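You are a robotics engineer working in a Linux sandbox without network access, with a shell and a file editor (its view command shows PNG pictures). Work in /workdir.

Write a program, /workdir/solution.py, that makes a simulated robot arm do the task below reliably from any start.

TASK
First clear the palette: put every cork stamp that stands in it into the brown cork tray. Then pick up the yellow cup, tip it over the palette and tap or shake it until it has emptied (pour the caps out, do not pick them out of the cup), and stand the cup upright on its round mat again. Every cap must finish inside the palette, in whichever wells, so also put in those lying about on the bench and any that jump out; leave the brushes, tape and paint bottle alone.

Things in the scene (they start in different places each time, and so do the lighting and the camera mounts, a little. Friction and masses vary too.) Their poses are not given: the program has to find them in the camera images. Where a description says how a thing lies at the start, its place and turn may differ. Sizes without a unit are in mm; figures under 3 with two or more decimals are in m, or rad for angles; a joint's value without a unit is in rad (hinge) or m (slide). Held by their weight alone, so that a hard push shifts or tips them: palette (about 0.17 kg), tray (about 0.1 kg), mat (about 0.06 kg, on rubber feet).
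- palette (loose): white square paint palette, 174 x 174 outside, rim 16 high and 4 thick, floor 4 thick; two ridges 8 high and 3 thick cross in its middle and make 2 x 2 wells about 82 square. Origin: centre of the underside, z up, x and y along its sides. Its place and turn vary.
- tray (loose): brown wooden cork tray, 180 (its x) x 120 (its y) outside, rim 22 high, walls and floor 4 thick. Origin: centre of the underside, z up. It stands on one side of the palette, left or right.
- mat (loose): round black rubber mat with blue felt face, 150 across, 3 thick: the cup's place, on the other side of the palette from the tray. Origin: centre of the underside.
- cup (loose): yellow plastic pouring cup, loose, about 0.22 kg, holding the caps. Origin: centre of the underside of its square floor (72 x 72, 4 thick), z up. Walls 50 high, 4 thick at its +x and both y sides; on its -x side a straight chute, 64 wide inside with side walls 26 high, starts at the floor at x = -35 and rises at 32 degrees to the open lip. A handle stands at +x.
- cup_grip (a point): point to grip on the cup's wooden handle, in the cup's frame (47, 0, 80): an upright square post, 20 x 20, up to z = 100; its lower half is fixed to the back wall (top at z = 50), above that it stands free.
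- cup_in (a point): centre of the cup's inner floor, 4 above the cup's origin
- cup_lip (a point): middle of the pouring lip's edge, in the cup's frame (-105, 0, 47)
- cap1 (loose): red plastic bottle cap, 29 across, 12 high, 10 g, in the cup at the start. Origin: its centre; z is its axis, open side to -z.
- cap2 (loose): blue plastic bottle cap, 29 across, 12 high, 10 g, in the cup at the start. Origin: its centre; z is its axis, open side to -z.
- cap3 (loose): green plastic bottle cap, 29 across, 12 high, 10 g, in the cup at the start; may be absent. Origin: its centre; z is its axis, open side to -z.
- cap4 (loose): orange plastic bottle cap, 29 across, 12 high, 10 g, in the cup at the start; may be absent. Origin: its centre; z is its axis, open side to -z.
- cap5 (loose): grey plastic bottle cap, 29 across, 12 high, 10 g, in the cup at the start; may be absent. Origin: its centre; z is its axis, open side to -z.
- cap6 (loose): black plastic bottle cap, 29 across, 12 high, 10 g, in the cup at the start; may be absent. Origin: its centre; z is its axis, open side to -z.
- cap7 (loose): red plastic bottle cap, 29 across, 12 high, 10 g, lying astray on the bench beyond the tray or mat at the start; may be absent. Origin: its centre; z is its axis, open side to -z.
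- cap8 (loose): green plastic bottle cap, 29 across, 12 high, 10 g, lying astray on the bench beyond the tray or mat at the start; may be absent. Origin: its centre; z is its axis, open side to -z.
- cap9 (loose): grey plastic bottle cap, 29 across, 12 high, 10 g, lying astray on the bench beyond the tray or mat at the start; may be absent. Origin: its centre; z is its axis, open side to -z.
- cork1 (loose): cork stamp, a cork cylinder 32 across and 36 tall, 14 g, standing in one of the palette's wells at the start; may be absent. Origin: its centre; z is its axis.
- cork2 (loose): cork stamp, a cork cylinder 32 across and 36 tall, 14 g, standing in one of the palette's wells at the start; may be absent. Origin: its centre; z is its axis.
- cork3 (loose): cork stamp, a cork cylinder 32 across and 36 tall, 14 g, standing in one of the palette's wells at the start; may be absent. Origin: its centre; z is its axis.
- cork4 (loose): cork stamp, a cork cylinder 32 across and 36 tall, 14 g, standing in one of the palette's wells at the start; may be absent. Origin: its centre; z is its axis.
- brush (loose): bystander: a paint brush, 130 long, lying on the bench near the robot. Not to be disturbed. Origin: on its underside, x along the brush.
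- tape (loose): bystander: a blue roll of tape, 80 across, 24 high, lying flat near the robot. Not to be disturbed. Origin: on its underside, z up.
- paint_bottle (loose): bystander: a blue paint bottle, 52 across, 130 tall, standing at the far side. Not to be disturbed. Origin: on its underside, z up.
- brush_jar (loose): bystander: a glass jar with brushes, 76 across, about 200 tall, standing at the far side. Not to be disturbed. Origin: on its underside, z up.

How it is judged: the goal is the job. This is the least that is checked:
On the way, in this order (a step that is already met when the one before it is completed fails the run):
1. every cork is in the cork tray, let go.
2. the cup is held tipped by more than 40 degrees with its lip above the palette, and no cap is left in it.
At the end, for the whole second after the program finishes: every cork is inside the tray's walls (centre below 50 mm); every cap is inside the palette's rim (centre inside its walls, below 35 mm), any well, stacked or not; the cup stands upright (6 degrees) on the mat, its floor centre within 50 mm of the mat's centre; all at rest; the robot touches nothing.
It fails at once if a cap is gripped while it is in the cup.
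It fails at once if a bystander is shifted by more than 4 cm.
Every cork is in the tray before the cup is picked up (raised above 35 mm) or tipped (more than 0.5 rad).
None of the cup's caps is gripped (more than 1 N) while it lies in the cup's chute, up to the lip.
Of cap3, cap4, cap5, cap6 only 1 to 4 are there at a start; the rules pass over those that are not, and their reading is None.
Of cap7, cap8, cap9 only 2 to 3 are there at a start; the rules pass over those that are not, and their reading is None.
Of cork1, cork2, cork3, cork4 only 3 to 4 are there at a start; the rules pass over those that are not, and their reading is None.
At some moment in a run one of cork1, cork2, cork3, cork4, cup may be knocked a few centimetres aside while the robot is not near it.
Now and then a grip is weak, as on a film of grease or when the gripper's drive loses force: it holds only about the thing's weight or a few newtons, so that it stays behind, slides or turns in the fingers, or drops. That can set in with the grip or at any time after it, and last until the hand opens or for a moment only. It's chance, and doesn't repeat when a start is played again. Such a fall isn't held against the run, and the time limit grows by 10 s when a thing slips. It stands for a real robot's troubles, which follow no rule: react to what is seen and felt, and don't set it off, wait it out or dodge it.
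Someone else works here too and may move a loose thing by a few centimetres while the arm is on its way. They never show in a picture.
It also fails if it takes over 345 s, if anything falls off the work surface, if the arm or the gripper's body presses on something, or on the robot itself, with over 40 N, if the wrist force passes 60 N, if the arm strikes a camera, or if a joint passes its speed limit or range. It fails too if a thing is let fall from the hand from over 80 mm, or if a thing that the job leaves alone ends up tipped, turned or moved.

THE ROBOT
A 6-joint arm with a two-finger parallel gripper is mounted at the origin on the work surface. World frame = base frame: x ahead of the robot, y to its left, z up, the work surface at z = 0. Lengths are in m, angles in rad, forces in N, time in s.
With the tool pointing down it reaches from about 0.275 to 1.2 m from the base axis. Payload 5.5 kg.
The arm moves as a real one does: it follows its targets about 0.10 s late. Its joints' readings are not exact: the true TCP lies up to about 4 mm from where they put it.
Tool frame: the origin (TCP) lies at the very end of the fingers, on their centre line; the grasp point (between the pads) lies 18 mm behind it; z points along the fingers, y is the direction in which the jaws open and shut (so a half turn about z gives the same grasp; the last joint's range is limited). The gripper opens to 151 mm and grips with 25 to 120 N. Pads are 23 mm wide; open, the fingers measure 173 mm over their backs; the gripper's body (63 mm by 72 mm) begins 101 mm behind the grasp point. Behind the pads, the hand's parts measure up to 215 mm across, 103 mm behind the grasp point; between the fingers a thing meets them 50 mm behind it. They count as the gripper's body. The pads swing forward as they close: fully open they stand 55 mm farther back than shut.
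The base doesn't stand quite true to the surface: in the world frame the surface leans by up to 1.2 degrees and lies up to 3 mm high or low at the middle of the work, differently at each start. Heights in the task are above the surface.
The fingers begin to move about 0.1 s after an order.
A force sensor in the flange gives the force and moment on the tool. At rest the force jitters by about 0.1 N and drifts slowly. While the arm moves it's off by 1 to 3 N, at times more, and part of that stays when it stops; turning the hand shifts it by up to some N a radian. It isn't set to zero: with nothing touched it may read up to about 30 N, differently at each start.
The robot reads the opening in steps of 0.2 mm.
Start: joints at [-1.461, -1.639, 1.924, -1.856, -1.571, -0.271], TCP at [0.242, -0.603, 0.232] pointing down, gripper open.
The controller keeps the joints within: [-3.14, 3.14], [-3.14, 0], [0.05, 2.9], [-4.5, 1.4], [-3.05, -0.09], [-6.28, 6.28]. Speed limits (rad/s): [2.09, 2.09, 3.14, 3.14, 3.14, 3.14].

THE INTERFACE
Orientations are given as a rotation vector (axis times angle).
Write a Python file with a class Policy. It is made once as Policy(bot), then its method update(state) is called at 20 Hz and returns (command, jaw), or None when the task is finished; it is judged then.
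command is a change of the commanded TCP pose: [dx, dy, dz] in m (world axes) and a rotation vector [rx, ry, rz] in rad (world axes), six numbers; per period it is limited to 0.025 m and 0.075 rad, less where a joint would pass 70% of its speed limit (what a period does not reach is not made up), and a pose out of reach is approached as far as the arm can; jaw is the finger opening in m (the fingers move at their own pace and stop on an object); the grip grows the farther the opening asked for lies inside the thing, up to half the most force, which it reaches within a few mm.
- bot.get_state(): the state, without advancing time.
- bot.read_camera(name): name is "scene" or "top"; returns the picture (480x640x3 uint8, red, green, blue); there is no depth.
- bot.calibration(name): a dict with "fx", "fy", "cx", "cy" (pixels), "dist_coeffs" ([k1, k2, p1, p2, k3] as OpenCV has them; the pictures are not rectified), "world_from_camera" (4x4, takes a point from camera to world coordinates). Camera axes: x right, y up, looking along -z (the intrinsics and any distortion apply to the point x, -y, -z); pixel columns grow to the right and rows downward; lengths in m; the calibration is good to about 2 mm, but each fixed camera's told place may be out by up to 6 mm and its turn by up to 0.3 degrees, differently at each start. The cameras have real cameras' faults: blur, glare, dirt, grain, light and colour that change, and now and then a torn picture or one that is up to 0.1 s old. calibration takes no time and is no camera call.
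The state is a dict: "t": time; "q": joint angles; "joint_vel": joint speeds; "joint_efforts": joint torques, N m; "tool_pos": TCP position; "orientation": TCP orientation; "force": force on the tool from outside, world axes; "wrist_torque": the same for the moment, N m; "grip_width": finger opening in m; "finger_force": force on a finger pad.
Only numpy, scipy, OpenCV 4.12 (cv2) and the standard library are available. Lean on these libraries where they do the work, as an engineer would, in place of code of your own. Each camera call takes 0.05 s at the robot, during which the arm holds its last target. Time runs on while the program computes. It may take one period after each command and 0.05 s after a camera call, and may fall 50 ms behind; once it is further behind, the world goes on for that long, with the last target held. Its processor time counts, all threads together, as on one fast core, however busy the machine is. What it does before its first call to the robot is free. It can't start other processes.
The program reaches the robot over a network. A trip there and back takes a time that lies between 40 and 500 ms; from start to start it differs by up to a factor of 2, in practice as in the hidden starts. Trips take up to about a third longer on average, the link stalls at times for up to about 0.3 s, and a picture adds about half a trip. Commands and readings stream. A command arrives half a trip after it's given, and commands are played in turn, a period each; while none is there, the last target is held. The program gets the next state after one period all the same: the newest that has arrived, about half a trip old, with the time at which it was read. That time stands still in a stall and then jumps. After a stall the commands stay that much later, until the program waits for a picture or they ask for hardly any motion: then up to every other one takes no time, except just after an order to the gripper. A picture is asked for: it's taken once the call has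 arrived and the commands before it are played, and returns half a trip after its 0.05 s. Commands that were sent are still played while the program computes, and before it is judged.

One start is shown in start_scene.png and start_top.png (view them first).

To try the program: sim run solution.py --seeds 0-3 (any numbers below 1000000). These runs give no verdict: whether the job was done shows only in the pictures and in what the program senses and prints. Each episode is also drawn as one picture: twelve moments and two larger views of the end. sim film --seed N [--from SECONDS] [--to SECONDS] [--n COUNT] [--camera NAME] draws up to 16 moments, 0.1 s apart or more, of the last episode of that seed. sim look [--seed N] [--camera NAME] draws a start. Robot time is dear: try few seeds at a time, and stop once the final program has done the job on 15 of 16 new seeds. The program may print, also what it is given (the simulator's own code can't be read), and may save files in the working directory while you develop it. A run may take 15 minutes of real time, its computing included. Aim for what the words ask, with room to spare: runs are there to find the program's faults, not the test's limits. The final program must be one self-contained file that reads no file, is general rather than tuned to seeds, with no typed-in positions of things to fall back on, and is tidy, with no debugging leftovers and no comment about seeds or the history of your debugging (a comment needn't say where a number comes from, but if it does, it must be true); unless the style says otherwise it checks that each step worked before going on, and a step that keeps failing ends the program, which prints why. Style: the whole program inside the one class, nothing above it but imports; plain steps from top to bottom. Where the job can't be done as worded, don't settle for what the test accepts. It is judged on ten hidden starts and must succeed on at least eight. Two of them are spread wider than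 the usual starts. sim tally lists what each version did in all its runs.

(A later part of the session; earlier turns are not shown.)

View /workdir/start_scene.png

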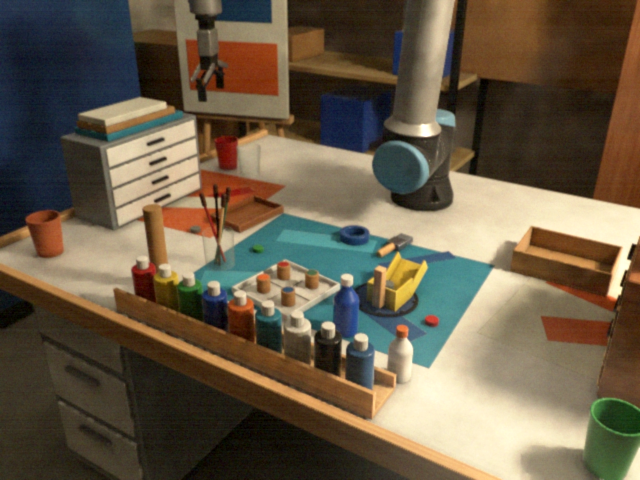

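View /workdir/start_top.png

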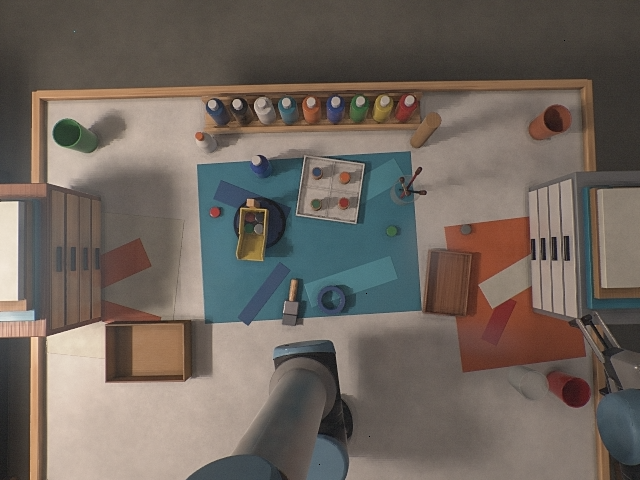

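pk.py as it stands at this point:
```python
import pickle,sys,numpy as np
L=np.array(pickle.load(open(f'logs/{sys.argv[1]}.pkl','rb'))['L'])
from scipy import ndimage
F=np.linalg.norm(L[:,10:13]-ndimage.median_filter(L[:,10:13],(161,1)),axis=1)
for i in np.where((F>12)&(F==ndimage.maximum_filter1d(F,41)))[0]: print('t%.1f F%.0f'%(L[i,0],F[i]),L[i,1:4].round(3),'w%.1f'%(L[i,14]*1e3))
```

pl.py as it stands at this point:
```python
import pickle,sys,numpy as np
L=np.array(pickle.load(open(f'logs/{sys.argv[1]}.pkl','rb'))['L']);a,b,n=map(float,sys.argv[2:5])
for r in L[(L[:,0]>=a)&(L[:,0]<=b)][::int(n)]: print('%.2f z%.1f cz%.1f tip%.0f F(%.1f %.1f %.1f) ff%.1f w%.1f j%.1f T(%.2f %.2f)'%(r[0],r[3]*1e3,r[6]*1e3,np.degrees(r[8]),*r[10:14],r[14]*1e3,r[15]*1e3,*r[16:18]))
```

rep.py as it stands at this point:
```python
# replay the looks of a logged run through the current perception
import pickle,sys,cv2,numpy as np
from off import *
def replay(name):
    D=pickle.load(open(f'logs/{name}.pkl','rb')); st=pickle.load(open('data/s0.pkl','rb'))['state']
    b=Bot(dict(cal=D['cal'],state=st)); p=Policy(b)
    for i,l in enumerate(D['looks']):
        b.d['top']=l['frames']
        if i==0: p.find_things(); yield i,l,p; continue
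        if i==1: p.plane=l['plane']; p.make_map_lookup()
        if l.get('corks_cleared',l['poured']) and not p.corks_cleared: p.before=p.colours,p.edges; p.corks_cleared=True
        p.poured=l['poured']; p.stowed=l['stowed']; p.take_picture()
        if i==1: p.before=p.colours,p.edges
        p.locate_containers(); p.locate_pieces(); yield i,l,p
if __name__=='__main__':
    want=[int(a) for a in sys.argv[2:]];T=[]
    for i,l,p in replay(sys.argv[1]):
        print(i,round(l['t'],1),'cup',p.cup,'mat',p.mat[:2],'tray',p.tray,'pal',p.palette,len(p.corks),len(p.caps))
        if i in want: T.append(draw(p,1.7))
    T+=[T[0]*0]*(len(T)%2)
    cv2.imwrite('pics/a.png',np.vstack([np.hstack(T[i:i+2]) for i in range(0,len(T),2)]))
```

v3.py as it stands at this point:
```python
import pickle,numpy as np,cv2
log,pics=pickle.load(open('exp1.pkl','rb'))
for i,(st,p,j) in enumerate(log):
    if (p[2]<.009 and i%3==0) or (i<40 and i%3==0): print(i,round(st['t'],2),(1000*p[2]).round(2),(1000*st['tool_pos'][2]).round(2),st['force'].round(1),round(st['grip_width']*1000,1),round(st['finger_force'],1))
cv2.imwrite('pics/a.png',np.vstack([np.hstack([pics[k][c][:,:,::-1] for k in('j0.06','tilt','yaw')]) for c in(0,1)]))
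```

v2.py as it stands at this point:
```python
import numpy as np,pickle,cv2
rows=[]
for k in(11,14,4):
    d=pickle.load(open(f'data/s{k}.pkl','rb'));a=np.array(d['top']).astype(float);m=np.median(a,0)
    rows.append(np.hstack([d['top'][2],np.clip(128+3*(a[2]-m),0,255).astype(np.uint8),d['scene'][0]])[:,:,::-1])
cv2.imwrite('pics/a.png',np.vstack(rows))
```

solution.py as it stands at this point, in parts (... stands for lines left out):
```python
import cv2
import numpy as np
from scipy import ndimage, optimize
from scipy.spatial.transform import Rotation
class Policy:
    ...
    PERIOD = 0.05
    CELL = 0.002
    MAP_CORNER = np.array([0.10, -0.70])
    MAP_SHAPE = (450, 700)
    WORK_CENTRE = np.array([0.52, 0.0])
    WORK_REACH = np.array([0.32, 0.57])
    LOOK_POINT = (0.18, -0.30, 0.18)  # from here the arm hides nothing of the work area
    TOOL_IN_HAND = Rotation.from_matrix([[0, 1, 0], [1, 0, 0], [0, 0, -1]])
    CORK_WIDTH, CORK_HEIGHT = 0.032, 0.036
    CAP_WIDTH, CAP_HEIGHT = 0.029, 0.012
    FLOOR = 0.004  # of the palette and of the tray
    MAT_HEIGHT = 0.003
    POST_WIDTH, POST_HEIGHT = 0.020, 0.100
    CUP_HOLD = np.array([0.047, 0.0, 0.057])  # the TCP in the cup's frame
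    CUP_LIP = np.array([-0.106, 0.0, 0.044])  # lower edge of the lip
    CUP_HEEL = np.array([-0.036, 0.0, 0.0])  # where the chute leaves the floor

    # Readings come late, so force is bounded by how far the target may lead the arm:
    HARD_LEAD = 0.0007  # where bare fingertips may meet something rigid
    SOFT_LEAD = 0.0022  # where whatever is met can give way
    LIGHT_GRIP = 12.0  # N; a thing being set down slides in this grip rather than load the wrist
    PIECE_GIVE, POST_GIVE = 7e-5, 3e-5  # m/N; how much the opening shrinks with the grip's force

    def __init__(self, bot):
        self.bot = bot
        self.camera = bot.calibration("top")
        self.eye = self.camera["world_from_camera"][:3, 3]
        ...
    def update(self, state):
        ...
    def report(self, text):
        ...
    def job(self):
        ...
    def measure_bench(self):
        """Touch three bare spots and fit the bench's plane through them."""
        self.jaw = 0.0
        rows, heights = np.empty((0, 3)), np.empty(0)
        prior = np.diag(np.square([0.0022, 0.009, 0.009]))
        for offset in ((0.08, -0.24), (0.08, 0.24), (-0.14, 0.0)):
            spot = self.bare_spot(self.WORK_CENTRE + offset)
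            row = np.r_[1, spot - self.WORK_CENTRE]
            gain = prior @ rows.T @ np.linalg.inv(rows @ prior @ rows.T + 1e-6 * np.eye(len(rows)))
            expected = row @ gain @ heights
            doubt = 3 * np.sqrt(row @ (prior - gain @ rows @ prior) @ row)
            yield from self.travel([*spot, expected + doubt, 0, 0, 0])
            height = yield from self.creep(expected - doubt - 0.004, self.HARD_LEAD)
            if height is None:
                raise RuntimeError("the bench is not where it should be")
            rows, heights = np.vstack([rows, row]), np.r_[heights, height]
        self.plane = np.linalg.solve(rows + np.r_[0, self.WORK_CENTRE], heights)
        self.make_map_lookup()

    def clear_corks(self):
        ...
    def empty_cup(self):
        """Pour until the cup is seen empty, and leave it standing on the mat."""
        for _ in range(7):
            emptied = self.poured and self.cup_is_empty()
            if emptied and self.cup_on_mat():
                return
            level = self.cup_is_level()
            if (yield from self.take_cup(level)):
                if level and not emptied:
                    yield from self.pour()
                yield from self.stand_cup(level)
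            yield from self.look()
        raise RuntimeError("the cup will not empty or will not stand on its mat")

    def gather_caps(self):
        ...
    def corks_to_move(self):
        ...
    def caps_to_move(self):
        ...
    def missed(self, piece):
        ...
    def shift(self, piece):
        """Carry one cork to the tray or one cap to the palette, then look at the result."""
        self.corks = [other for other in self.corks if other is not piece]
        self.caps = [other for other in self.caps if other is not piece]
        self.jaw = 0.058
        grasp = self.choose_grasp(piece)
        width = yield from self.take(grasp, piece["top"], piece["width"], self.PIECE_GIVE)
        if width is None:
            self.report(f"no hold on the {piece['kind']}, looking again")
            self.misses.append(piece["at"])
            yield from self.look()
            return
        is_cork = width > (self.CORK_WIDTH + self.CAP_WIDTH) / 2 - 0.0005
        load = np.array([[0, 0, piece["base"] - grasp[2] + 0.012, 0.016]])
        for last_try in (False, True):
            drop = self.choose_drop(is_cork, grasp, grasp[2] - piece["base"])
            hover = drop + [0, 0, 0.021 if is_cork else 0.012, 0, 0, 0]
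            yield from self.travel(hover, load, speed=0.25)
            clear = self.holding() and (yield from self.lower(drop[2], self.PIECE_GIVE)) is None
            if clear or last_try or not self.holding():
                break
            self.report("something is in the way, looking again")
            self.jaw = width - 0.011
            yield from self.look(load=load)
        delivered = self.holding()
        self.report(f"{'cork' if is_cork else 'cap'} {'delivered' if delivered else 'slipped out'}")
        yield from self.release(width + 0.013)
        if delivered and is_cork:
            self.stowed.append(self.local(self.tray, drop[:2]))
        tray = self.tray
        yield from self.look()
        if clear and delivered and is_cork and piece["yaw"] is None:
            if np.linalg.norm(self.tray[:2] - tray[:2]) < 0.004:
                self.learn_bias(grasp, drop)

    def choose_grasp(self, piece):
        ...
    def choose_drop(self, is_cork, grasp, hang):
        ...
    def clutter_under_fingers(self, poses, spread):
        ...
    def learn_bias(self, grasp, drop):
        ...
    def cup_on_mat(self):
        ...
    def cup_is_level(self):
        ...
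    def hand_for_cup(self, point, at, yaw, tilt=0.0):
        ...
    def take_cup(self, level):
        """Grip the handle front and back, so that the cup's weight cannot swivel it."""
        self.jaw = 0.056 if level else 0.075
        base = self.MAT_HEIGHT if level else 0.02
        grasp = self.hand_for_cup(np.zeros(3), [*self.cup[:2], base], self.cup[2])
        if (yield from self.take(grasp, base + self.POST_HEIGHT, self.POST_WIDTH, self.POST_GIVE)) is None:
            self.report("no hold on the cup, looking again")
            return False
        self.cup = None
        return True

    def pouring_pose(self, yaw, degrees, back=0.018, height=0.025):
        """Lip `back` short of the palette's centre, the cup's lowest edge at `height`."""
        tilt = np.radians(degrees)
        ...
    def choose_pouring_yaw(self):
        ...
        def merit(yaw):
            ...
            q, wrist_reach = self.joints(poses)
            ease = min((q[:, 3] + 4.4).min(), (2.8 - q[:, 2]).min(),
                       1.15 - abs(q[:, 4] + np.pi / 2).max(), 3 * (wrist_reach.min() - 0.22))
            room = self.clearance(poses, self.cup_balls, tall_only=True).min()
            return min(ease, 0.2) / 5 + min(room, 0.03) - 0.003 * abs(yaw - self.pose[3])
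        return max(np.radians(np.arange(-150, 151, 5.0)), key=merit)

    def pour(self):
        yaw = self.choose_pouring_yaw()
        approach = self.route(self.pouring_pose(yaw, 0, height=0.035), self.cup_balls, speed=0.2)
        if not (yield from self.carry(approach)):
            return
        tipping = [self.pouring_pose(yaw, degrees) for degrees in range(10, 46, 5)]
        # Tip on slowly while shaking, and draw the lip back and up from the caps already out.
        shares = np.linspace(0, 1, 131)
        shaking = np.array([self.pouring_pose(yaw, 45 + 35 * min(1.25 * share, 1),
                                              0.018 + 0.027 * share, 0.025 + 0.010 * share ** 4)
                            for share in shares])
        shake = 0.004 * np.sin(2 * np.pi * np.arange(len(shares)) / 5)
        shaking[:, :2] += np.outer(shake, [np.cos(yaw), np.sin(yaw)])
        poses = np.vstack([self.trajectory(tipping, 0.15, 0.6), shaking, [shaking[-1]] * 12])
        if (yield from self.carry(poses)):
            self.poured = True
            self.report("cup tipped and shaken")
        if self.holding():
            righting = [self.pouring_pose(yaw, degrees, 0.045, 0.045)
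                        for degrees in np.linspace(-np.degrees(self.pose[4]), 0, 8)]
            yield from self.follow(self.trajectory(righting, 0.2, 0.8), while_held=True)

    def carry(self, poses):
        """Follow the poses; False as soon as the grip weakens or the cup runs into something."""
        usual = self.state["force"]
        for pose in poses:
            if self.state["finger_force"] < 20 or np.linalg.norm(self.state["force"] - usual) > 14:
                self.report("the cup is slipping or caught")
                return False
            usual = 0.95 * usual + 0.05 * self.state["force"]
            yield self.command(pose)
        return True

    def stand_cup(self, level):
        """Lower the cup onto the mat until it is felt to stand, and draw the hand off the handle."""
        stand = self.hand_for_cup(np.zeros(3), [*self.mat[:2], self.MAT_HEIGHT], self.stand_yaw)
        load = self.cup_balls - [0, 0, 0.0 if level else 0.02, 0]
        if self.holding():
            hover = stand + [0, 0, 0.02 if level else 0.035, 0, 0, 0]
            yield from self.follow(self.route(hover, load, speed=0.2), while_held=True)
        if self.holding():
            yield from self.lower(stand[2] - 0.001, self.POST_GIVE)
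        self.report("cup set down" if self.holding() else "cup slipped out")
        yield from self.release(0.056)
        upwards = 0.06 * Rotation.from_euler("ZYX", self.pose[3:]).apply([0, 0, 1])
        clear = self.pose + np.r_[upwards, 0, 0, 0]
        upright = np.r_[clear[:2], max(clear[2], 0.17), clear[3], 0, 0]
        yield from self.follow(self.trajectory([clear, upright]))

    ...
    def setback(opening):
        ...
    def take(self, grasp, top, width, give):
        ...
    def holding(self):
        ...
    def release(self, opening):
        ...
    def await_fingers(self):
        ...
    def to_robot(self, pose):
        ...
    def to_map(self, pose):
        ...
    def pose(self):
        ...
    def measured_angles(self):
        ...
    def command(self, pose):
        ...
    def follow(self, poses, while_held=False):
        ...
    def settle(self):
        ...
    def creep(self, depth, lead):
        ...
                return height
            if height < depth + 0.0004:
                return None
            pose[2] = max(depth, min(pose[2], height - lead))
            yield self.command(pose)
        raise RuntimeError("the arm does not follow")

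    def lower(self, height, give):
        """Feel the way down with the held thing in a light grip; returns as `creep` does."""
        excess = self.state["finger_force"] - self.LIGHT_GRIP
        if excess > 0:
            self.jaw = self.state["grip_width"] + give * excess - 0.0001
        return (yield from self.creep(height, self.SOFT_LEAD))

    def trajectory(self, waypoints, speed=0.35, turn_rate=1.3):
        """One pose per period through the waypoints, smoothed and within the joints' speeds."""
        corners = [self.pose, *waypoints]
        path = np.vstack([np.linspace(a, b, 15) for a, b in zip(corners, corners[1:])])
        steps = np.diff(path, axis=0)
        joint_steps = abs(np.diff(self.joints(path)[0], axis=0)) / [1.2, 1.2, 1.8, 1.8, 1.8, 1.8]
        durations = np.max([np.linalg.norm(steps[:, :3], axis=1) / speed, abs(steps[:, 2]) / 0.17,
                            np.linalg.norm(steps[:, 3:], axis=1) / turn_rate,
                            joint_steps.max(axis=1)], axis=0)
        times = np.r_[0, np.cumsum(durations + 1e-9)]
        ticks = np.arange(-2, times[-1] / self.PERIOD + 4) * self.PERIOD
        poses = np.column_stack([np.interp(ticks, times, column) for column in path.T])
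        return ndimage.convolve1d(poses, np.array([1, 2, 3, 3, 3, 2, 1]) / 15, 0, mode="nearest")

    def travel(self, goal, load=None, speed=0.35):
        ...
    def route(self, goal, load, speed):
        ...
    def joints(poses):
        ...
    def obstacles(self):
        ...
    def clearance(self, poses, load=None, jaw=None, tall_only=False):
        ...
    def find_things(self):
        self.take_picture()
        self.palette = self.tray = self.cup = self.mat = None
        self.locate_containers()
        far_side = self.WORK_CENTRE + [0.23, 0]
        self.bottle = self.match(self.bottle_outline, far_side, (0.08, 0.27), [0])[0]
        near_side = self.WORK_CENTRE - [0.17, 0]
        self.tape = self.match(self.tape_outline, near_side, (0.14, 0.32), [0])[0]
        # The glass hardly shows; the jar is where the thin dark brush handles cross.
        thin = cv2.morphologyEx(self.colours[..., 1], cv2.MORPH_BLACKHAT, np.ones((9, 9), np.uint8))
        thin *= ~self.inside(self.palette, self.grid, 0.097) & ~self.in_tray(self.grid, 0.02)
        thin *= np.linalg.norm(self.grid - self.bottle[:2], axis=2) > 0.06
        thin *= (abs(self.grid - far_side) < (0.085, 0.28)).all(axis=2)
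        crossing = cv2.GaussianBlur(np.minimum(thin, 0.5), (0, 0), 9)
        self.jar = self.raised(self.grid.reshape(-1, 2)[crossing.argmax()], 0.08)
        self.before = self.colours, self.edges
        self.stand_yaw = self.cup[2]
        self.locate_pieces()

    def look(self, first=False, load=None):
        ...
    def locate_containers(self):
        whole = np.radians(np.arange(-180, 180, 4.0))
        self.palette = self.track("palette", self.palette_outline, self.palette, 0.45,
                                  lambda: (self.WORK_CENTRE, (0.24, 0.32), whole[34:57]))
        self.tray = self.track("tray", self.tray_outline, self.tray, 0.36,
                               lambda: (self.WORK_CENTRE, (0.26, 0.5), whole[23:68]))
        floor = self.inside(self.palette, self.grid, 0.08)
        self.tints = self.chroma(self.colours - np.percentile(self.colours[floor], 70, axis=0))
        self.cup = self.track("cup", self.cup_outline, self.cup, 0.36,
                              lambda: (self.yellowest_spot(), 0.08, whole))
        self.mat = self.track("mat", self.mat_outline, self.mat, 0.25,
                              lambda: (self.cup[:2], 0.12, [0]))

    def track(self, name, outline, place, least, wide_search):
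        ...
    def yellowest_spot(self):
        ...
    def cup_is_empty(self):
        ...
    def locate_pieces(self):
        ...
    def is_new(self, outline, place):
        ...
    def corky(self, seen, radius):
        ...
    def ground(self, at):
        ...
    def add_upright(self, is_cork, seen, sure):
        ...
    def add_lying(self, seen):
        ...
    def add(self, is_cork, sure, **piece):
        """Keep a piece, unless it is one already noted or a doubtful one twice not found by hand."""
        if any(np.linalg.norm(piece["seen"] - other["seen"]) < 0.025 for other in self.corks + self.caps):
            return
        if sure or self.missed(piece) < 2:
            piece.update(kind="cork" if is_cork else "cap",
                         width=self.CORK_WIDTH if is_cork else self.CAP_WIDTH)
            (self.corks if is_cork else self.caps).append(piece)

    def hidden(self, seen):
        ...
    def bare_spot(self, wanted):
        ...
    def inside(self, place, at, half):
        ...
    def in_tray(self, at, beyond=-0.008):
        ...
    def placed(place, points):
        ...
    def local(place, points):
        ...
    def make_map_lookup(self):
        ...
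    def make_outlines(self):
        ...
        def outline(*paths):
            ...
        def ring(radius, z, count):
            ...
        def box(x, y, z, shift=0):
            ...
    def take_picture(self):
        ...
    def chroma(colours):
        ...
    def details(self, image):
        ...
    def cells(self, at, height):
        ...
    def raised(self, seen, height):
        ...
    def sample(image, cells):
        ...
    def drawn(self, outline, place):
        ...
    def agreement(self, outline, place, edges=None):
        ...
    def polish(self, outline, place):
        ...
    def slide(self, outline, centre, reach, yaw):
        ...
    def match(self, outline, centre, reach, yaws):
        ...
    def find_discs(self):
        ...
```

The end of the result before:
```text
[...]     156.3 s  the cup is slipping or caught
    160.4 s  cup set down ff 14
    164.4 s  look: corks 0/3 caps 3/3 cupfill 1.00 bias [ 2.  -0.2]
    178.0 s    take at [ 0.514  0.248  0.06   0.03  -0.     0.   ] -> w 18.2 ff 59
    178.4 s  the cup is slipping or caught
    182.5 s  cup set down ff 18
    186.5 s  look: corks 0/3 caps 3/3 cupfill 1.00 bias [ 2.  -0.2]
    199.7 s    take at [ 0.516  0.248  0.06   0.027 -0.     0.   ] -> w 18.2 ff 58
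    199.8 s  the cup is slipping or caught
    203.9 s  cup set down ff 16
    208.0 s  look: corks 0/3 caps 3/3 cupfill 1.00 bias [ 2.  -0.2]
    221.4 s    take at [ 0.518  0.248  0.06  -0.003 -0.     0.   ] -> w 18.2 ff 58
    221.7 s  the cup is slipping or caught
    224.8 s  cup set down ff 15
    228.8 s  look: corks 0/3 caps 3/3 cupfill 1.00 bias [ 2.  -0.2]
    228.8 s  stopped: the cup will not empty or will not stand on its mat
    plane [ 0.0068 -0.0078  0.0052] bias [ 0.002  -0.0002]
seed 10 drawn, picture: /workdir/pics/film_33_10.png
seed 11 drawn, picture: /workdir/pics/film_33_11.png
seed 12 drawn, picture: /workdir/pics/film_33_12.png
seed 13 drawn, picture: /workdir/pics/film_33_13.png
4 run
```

```bash
cd /workdir; for i in 439403 484707 489739; do python3 pk.py $i | tr '\n' ';'; echo; done; python3 pl.py 439403 134 138.5 3; echo; python3 pl.py 439403 164.2 165.6 3;echo; python3 pl.py 484707 89.9 91.2 2; echo; python3 pl.py 489739 111.5 112.8 4; python3 - <<'E'
from rep import *
T=[]
for n,want in(('433259',(0,6)),('489739',(6,9))):
    for i,l,p in replay(n):
        if i in want: T.append(draw(p,1.6))
cv2.imwrite('pics/a.png',np.vstack([np.hstack(T[i:i+2]) for i in range(0,len(T),2)]))
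E
```

View /workdir/pics/a.png

```text
t8.1 F13 [ 0.66  -0.31   0.008] w-0.0;t15.3 F14 [0.61  0.27  0.002] w-0.0;t21.4 F20 [ 0.43 -0.   -0.  ] w0.0;t32.1 F27 [0.542 0.082 0.023] w28.7;t49.9 F24 [0.552 0.174 0.023] w28.7;t68.3 F22 [0.644 0.091 0.023] w28.7;t111.8 F15 [0.555 0.341 0.061] w18.2;t116.1 F23 [0.562 0.344 0.062] w19.6;t134.3 F14 [0.563 0.345 0.06 ] w18.2;t136.1 F39 [0.566 0.345 0.083] w16.4;t137.7 F60 [0.567 0.345 0.082] w16.4;t172.4 F19 [0.565 0.344 0.06 ] w19.4;t190.8 F20 [0.567 0.345 0.06 ] w18.2;t209.1 F22 [0.565 0.344 0.06 ] w19.6;t220.6 F25 [ 0.59  -0.315  0.002] w25.7;t236.6 F25 [ 0.552 -0.433  0.002] w24.9;
t11.6 F15 [ 0.6   -0.25   0.001] w0.0;t17.8 F16 [0.63  0.2   0.003] w0.0;t22.1 F28 [ 0.38 -0.01 -0.  ] w0.0;t32.2 F14 [ 0.539 -0.01   0.022] w30.6;t48.7 F14 [ 0.617 -0.013  0.022] w30.6;t90.1 F19 [0.503 0.259 0.06 ] w18.2;t95.0 F24 [0.507 0.249 0.06 ] w19.4;t112.1 F26 [0.51  0.247 0.061] w18.2;t116.8 F29 [0.507 0.249 0.061] w19.4;t133.8 F26 [0.51  0.249 0.061] w18.2;t138.7 F29 [0.509 0.249 0.061] w19.4;t155.8 F34 [0.511 0.25  0.06 ] w18.6;t160.6 F22 [0.511 0.248 0.06 ] w19.6;t177.8 F29 [0.514 0.248 0.06 ] w19.6;t182.7 F27 [0.512 0.249 0.061] w19.4;t199.6 F22 [0.516 0.248 0.061] w18.2;t204.1 F17 [0.514 0.248 0.06 ] w19.6;t221.3 F37 [0.518 0.249 0.06 ] w18.4;
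t21.1 F17 [0.59  0.21  0.005] w0.0;t26.1 F25 [ 0.4   0.06 -0.  ] w0.0;t37.1 F23 [ 0.422 -0.177  0.022] w29.6;t50.9 F25 [ 0.512 -0.195  0.023] w27.8;t69.2 F26 [ 0.423 -0.178  0.023] w27.8;t88.0 F24 [ 0.523 -0.1    0.023] w28.7;t106.5 F15 [ 0.461 -0.082  0.022] w30.6;t112.9 F22 [ 0.503 -0.315  0.026] w29.9;t122.5 F24 [ 0.503 -0.315  0.026] w29.9;t142.2 F17 [0.502 0.155 0.06 ] w18.2;t175.1 F15 [0.495 0.145 0.061] w18.2;t180.8 F23 [0.492 0.146 0.061] w19.6;t199.9 F14 [0.494 0.145 0.061] w18.2;t205.2 F17 [0.493 0.145 0.061] w19.6;t224.0 F37 [0.495 0.144 0.06 ] w18.6;t229.9 F23 [0.494 0.145 0.061] w19.6;t248.8 F25 [0.495 0.144 0.06 ] w18.2;t254.7 F20 [0.495 0.144 0.06 ] w19.6;t273.9 F14 [0.496 0.143 0.061] w18.2;t279.4 F22 [0.496 0.143 0.06 ] w19.6;t298.6 F14 [0.497 0.143 0.061] w18.2;t303.9 F25 [0.496 0.143 0.06 ] w19.6;
134.04 z60.0 cz60.0 tip-0 F(6.9 16.7 -3.6) ff0.0 w56.0 j9.0 T(-0.77 0.17)
134.18 z60.0 cz60.0 tip-0 F(6.8 16.6 -3.8) ff0.0 w41.6 j9.0 T(-0.77 0.16)
134.33 z60.2 cz60.0 tip-0 F(1.1 16.4 9.2) ff59.3 w18.2 j9.0 T(-1.03 3.05)
134.48 z60.4 cz60.0 tip-0 F(3.9 16.3 4.3) ff59.1 w18.2 j9.0 T(-0.83 1.56)
134.63 z60.1 cz65.7 tip0 F(6.1 17.2 -2.7) ff15.4 w19.6 j9.0 T(-0.61 0.40)
134.79 z60.1 cz71.3 tip0 F(6.5 17.1 -4.7) ff13.3 w19.6 j9.0 T(-0.63 0.28)
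134.93 z63.1 cz82.6 tip0 F(6.5 16.2 -5.0) ff13.0 w19.6 j9.0 T(-0.75 0.02)
135.08 z69.3 cz81.8 tip0 F(6.6 17.2 -5.9) ff12.0 w19.6 j9.0 T(-0.77 -0.04)
135.23 z80.0 cz80.0 tip0 F(5.2 15.9 -4.2) ff10.8 w19.4 j9.0 T(-0.80 0.52)
135.38 z83.1 cz80.0 tip0 F(4.9 16.2 13.0) ff62.7 w16.4 j9.0 T(-0.98 1.02)
135.53 z82.6 cz80.0 tip0 F(-1.3 13.0 34.6) ff65.7 w16.4 j9.0 T(-2.23 4.30)
135.68 z82.6 cz80.0 tip0 F(-1.3 12.9 34.5) ff65.7 w16.4 j9.0 T(-2.32 4.46)
135.84 z82.6 cz80.0 tip0 F(-1.5 13.1 34.7) ff65.7 w16.4 j9.0 T(-2.32 4.45)
135.99 z82.6 cz80.0 tip0 F(-1.6 12.9 34.5) ff65.7 w16.4 j9.0 T(-2.31 4.45)
136.13 z82.6 cz80.0 tip0 F(-1.5 13.1 34.4) ff65.7 w16.4 j9.0 T(-2.31 4.45)
136.27 z82.6 cz80.0 tip0 F(-1.7 12.9 34.4) ff65.7 w16.4 j9.0 T(-2.32 4.45)
136.44 z82.6 cz80.0 tip0 F(-1.8 13.0 34.5) ff65.7 w16.4 j9.0 T(-2.32 4.45)
136.58 z82.6 cz80.0 tip0 F(-1.5 13.0 34.4) ff65.7 w16.4 j9.0 T(-2.32 4.45)
136.73 z82.6 cz80.0 tip0 F(-1.6 13.1 34.6) ff65.7 w16.4 j9.0 T(-2.32 4.45)
136.89 z82.6 cz80.0 tip0 F(-1.7 13.0 34.6) ff65.7 w16.4 j9.0 T(-2.32 4.45)
137.03 z82.6 cz80.0 tip0 F(-1.8 12.7 34.4) ff65.7 w16.4 j9.0 T(-2.32 4.45)
137.19 z82.6 cz80.0 tip0 F(-1.6 13.1 34.3) ff65.7 w16.4 j9.0 T(-2.32 4.45)
137.34 z82.6 cz80.4 tip-0 F(-1.8 12.9 34.1) ff65.7 w16.4 j9.0 T(-2.33 4.45)
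137.48 z82.6 cz80.4 tip-0 F(-1.6 12.9 34.6) ff65.7 w16.4 j9.0 T(-2.32 4.44)
137.62 z81.9 cz82.4 tip-0 F(-2.7 11.0 53.2) ff68.8 w16.4 j56.0 T(-2.95 5.40)
137.79 z81.8 cz82.4 tip-0 F(-1.0 11.6 49.9) ff68.5 w16.4 j56.0 T(-2.68 4.47)
137.94 z82.2 cz82.4 tip-0 F(3.5 15.2 14.8) ff37.5 w18.2 j56.0 T(-1.34 1.98)
138.07 z80.1 cz82.4 tip-0 F(6.7 16.9 -3.8) ff0.0 w37.4 j56.0 T(-0.80 0.19)
138.23 z79.9 cz82.4 tip-0 F(6.8 16.8 -3.8) ff0.0 w56.0 j56.0 T(-0.79 0.16)
138.36 z79.9 cz88.1 tip-0 F(6.9 16.7 -3.9) ff0.0 w56.0 j56.0 T(-0.79 0.16)

164.22 z176.8 cz178.8 tip-76 F(5.8 15.3 -5.1) ff61.7 w18.0 j9.0 T(-3.60 -0.12)
164.41 z177.8 cz179.6 tip-77 F(6.0 17.0 -5.5) ff61.7 w18.0 j9.0 T(-3.48 -0.13)
164.55 z178.6 cz180.3 tip-78 F(6.3 19.6 -4.9) ff61.7 w18.0 j9.0 T(-3.37 -0.14)
164.69 z179.3 cz181.1 tip-79 F(5.3 16.0 -2.4) ff0.4 w24.3 j9.0 T(-2.54 -0.13)
164.86 z180.1 cz186.0 tip-78 F(5.8 18.9 -5.7) ff1.2 w30.1 j9.0 T(-3.46 -0.13)
164.97 z180.7 cz193.7 tip-76 F(5.5 16.0 -4.8) ff1.1 w30.1 j9.0 T(-3.48 -0.14)
165.15 z184.3 cz192.0 tip-69 F(5.3 15.8 -8.8) ff1.6 w29.4 j9.0 T(-4.31 -0.12)
165.30 z191.4 cz185.9 tip-62 F(6.4 16.1 -6.1) ff59.9 w18.0 j9.0 T(-3.62 -0.14)
165.46 z191.8 cz177.9 tip-56 F(5.8 16.0 -3.9) ff59.8 w18.0 j9.0 T(-3.42 -0.12)
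165.58 z187.6 cz167.9 tip-49 F(5.3 16.6 -5.5) ff59.8 w18.0 j9.0 T(-3.30 -0.09)

89.90 z60.0 cz60.0 tip-0 F(0.4 27.4 8.0) ff0.0 w43.0 j9.0 T(-0.21 -0.01)
90.03 z60.0 cz60.0 tip-0 F(0.4 27.2 8.5) ff0.3 w23.1 j9.0 T(-0.22 0.07)
90.13 z60.5 cz60.0 tip-0 F(-5.0 27.4 21.4) ff58.8 w18.2 j9.0 T(-0.28 2.72)
90.24 z60.5 cz60.0 tip-0 F(-5.0 27.5 20.8) ff58.7 w18.2 j9.0 T(-0.28 2.69)
90.34 z60.5 cz62.3 tip0 F(-5.0 27.5 21.2) ff58.7 w18.2 j9.0 T(-0.28 2.68)
90.44 z60.5 cz70.6 tip0 F(-4.8 27.6 21.0) ff58.7 w18.2 j9.0 T(-0.28 2.69)
90.54 z60.6 cz82.4 tip0 F(-3.5 28.0 13.9) ff59.0 w18.2 j9.0 T(0.01 1.86)
90.64 z62.8 cz87.7 tip0 F(0.6 27.8 4.4) ff59.4 w18.0 j9.0 T(-0.20 -0.13)
90.73 z69.8 cz92.7 tip0 F(0.3 27.5 4.4) ff59.4 w18.0 j9.0 T(-0.14 -0.05)
90.83 z80.6 cz99.8 tip0 F(0.0 26.7 6.2) ff59.5 w18.0 j9.0 T(-0.21 -0.04)
90.94 z87.5 cz100.1 tip0 F(1.2 27.6 5.7) ff59.5 w18.0 j9.0 T(-0.21 -0.24)
91.04 z92.2 cz91.5 tip0 F(0.7 27.4 4.4) ff59.4 w18.0 j9.0 T(-0.19 -0.12)
91.12 z97.5 cz83.6 tip0 F(0.2 27.8 6.7) ff59.5 w18.0 j9.0 T(-0.14 -0.16)

111.50 z32.0 cz29.9 tip0 F(5.0 20.3 12.7) ff19.0 w29.9 j29.8 T(-0.79 0.35)
111.72 z30.7 cz28.9 tip0 F(4.5 19.9 12.0) ff19.0 w29.9 j29.8 T(-0.78 0.33)
111.92 z29.9 cz28.0 tip0 F(4.4 19.6 12.5) ff19.0 w29.9 j29.8 T(-0.77 0.33)
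112.12 z28.8 cz26.9 tip0 F(4.8 20.0 13.0) ff19.0 w29.9 j29.8 T(-0.80 0.35)
112.32 z27.9 cz25.9 tip0 F(4.8 19.8 12.7) ff19.0 w29.9 j29.8 T(-0.80 0.34)
112.52 z26.9 cz25.1 tip0 F(4.6 20.0 13.5) ff19.0 w29.9 j29.8 T(-0.73 0.24)
112.70 z26.5 cz28.9 tip0 F(3.3 23.2 24.8) ff19.9 w29.9 j20.5 T(0.53 0.90)
```

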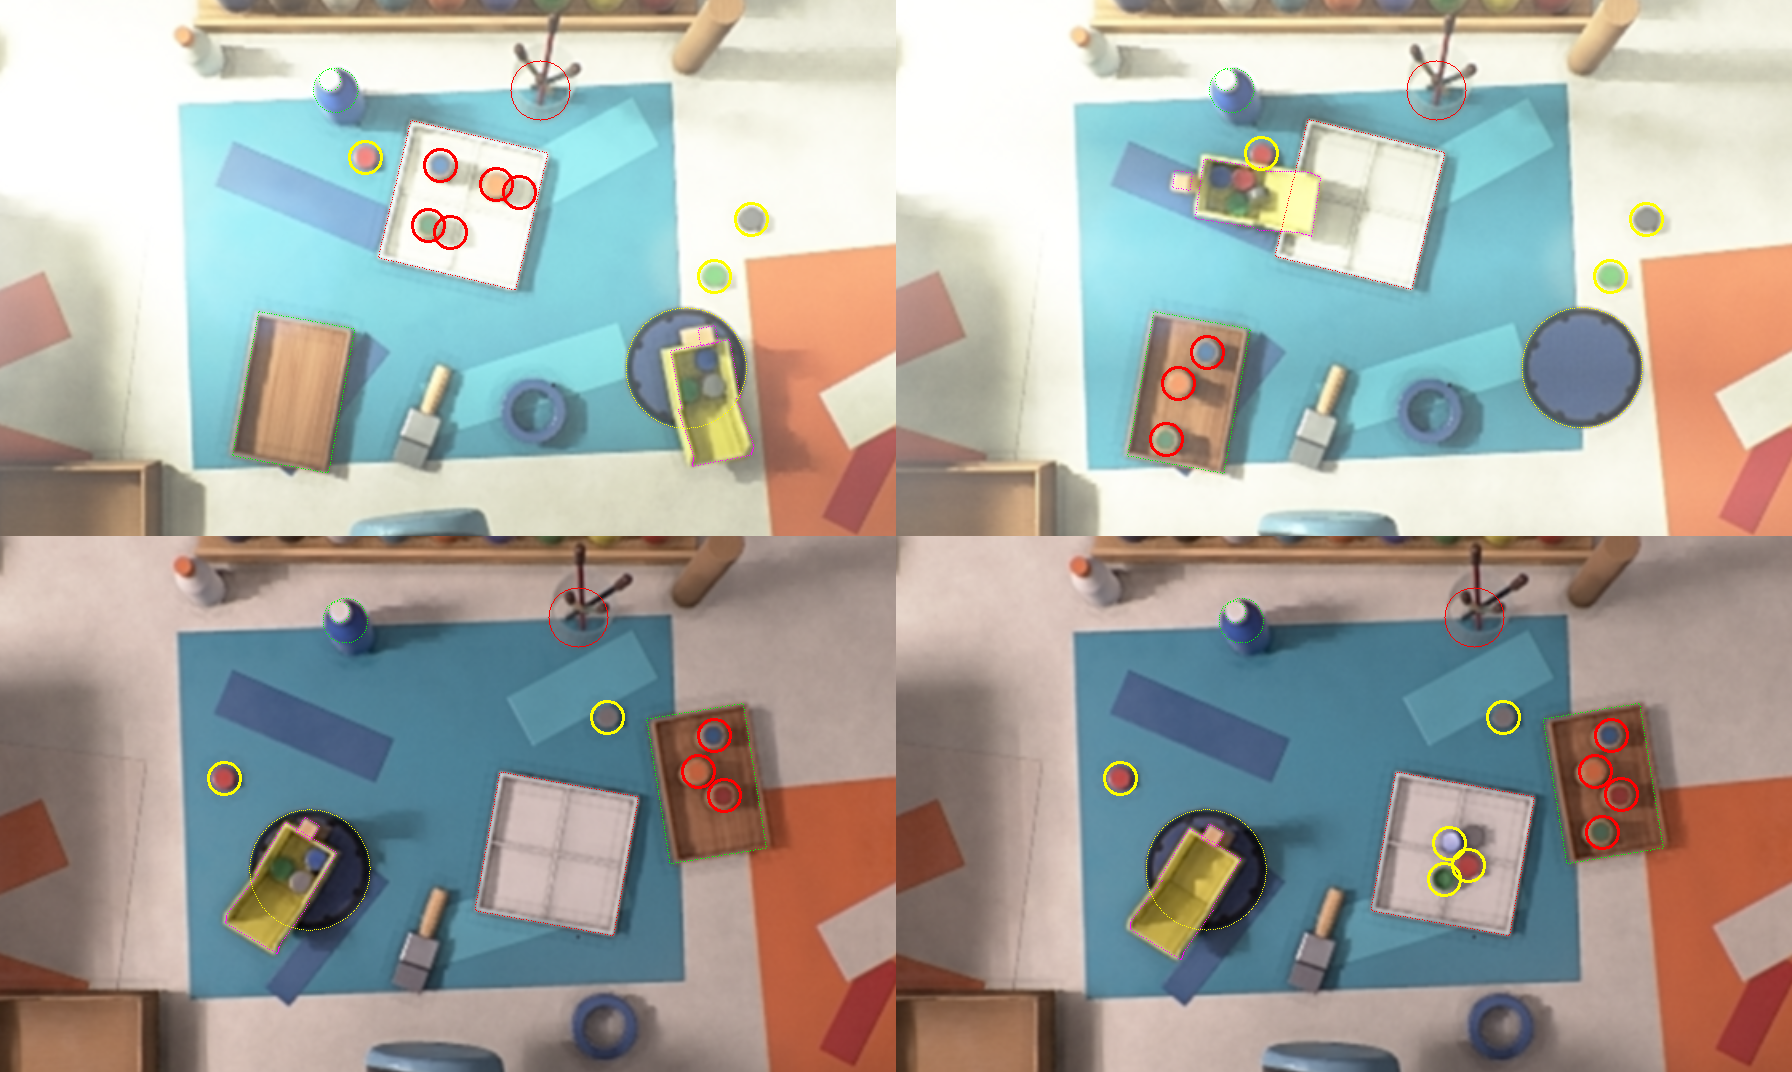

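```bash
cd /workdir; python3 - <<'E'
s=open('solution.py').read()
def R(a,b):
    global s
    assert s.count(a)==1,a
    s=s.replace(a,b)
def B(a,b,new):
    global s
    i=s.index(a);j=s.index(b,i); s=s[:i]+new+s[j:]
B("    def lower(","    def trajectory",'''    def loosen(self, give):
        """Ease the grip so that the held thing slides in it rather than load the wrist."""
        excess = self.state["finger_force"] - self.LIGHT_GRIP
        self.jaw = self.state["grip_width"] + give * excess - 0.0001

''')
R("  # N; a thing being set down slides in this grip rather than load the wrist","  # N, while a thing is being set down")
R("""            clear = self.holding() and (yield from self.lower(drop[2], self.PIECE_GIVE)) is None
""","""            touch = None
            if self.holding():
                self.loosen(self.PIECE_GIVE)
                touch = yield from self.creep(drop[2], self.SOFT_LEAD)
            clear = touch is None or touch < drop[2] + 0.004
""")
R("""        self.cup = None
        return True
""","""        self.cup = None
        self.cup_opening = self.state["grip_width"]
        yield from self.follow(self.trajectory([grasp + [0, 0, 0.032, 0, 0, 0]], 0.08))
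        yield from self.settle()
        return True
""")
R("""            if self.state["finger_force"] < 20 or np.linalg.norm(self.state["force"] - usual) > 14:
""","""            slid = abs(self.state["grip_width"] - self.cup_opening) > 0.0007
            if (slid or self.state["finger_force"] < 25
                    or np.linalg.norm(self.state["force"] - usual) > 14):
""")
R("False as soon as the grip weakens or the cup runs into something.","False as soon as the cup slips or runs into something.")
B("    def stand_cup","        self.report(\"cup set down",'''    def stand_cup(self, intact):
        """Lower the cup onto the mat until it is felt to stand, and draw the hand off the handle.

        It comes in high, because the cup may have slid down in the fingers.
        """
        stand = self.hand_for_cup(np.zeros(3), [*self.mat[:2], self.MAT_HEIGHT], self.stand_yaw)
        load = self.cup_balls - [0, 0, 0.0 if intact else 0.025, 0]
        if self.holding():
            hover = stand + [0, 0, 0.035 if intact else 0.045, 0, 0, 0]
            yield from self.follow(self.route(hover, load, speed=0.2), while_held=True)
        if self.holding():
            self.loosen(self.POST_GIVE)
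            yield from self.creep(stand[2] - 0.0005, self.SOFT_LEAD)
''')
R("""                if level and not emptied:
                    yield from self.pour()
                yield from self.stand_cup(level)
""","""                intact = level and (emptied or (yield from self.pour()))
                yield from self.stand_cup(intact)
""")
R("""    def pour(self):
""","""    def pour(self):
        \"\"\"Tip and shake the cup over the palette and right it. False if that was cut short.\"\"\"
""")
R("""        if not (yield from self.carry(approach)):
            return
""","""        if not (yield from self.carry(approach)):
            return False
""")
R("""        if (yield from self.carry(poses)):
""","""        completed = yield from self.carry(poses)
        if completed:
""")
R("""0.2, 0.8), while_held=True)
""","""0.2, 0.8), while_held=True)
        return completed
""")
R("""        self.jaw = 0.0
""","""        self.jaw = 0.0
        yield from self.travel([*self.LOOK_POINT, 0, 0, 0])
""")
R("""        if any(np.linalg.norm(piece["seen"] - other["seen"]) < 0.025 for other in self.corks + self.caps):
""","""        apart = 0.031 if is_cork else 0.025
        if any(np.linalg.norm(piece["seen"] - other["seen"]) < apart for other in self.corks + self.caps):
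""")
R("(0.26, 0.5)","(0.26, 0.53)")
R("[0.23, 0]","[0.21, 0]");R("(0.08, 0.27)","(0.1, 0.27)");R("(0.085, 0.28)","(0.105, 0.28)")
open('solution.py','w').write(s)
E
python3 - <<'E'
from rep import *
for k in range(16):
    p=Policy(Bot(pickle.load(open(f'data/s{k}.pkl','rb'))));p.find_things();print(k,len(p.corks),len(p.caps),p.bottle[:2].round(2),p.jar.round(2),end='; ')
E
cat > go.sh <<'E'
cat solution.py tail.py > dev.py; sim run dev.py --seeds $1 > last.txt; grep -v "take at\|delivered\|look:\|printed" last.txt
E
sh go.sh 12-15; sh go.sh 0
```

```text
0 4 2 [0.75 0.19] [ 0.76 -0.11]; 1 4 2 [0.74 0.09] [ 0.74 -0.1 ]; 2 3 2 [0.78 0.12] [ 0.77 -0.09]; 3 3 2 [0.78 0.19] [ 0.75 -0.13]; 4 3 3 [0.73 0.16] [ 0.76 -0.08]; 5 4 3 [0.78 0.13] [ 0.76 -0.23]; 6 3 3 [0.75 0.13] [ 0.73 -0.18]; 7 3 2 [0.76 0.14] [ 0.78 -0.08]; 8 3 3 [0.73 0.1 ] [ 0.77 -0.08]; 9 4 3 [0.78 0.09] [ 0.78 -0.15]; 10 4 2 [0.74 0.11] [ 0.77 -0.16]; 11 3 2 [0.65 0.09] [ 0.76 -0.12]; 12 4 2 [0.74 0.08] [ 0.76 -0.06]; 13 3 3 [0.75 0.13] [ 0.78 -0.13]; 14 3 3 [0.73 0.14] [ 0.74 -0.12]; 15 4 3 [0.75 0.14] [ 0.76 -0.16]; seed 12: ran (196.78 s, 5.5 s of it while the program computed)
  peaks (forces smoothed over 0.04 s; joint_speed as a share of its limit): {'wrist_N': 23.15, 'joint_speed': 0.57}; upsets: ['cork2 knocked at 18.6 s']
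    /workdir/logs/439403.pkl
    114.5 s  the cup is slipping or caught
    115.9 s  cup set down ff 3
    145.6 s  cup tipped and shaken
    155.3 s  cup set down ff 20
    193.9 s  done: 4 corks seen in the tray, 6 caps seen in the palette, cup on its mat
    plane [-0.0063  0.0179 -0.0097] bias [-0.002   0.0009]
seed 13: stopped at 365.01 s: out of time (365.01 s, 8.23 s of it while the program computed)
  peaks (forces smoothed over 0.04 s; joint_speed as a share of its limit): {'wrist_N': 30.21, 'joint_speed': 0.57}; upsets: ['tray was moved 32 mm at 6.2 s', 'cork1 knocked at 41.8 s']
    /workdir/logs/484707.pkl
    102.3 s  cup tipped and shaken
    111.5 s  cup set down ff 15
    177.2 s  the cup is slipping or caught
    185.0 s  cup set down ff 15
    206.3 s  the cup is slipping or caught
    216.5 s  cup set down ff 19
    240.0 s  the cup is slipping or caught
    250.8 s  cup set down ff 19
    272.2 s  the cup is slipping or caught
    282.6 s  cup set down ff 20
    304.2 s  the cup is slipping or caught
    314.8 s  cup set down ff 15
    336.2 s  the cup is slipping or caught
    346.7 s  cup set down ff 20
seed 14: ran (162.96 s, 4.98 s of it while the program computed)
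  peaks (forces smoothed over 0.04 s; joint_speed as a share of its limit): {'wrist_N': 19.68, 'joint_speed': 0.57}; upsets: ['cup knocked at 41.1 s']
    /workdir/logs/455743.pkl
    102.3 s  cup tipped and shaken
    112.0 s  cup set down ff 18
    160.2 s  done: 3 corks seen in the tray, 8 caps seen in the palette, cup on its mat
    plane [-0.0053  0.0135 -0.0077] bias [-0.004   0.0017]
seed 15: ran (258.1 s, 5.97 s of it while the program computed)
  peaks (forces smoothed over 0.04 s; joint_speed as a share of its limit): {'wrist_N': 26.66, 'joint_speed': 0.58}; upsets: ['cork4 knocked at 32.5 s']
    /workdir/logs/438952.pkl
     89.6 s  cork slipped out
    125.7 s  no hold on the cork, looking again
    182.1 s  cup tipped and shaken
    195.6 s  cup set down ff 17
    254.6 s  done: 3 corks seen in the tray, 7 caps seen in the palette, cup on its mat
    plane [-0.0033  0.007   0.0151] bias [ 0.0008 -0.0005]
seed 12 drawn, picture: /workdir/pics/film_37_12.png
seed 13 drawn, picture: /workdir/pics/film_37_13.png
seed 14 drawn, picture: /workdir/pics/film_37_14.png
seed 15 drawn, picture: /workdir/pics/film_37_15.png
4 run
seed 0: ran (192.73 s, 4.81 s of it while the program computed)
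  peaks (forces smoothed over 0.04 s; joint_speed as a share of its limit): {'wrist_N': 24.6, 'joint_speed': 0.57}; upsets: ['cork2 knocked at 43.8 s']
    /workdir/logs/453895.pkl
    137.0 s  cup tipped and shaken
    148.3 s  cup set down ff 16
    189.5 s  done: 4 corks seen in the tray, 6 caps seen in the palette, cup on its mat
    plane [0.0034 0.0036 0.0111] bias [ 0.0025 -0.0016]
seed 0 drawn, picture: /workdir/pics/film_38_0.png
1 run
```

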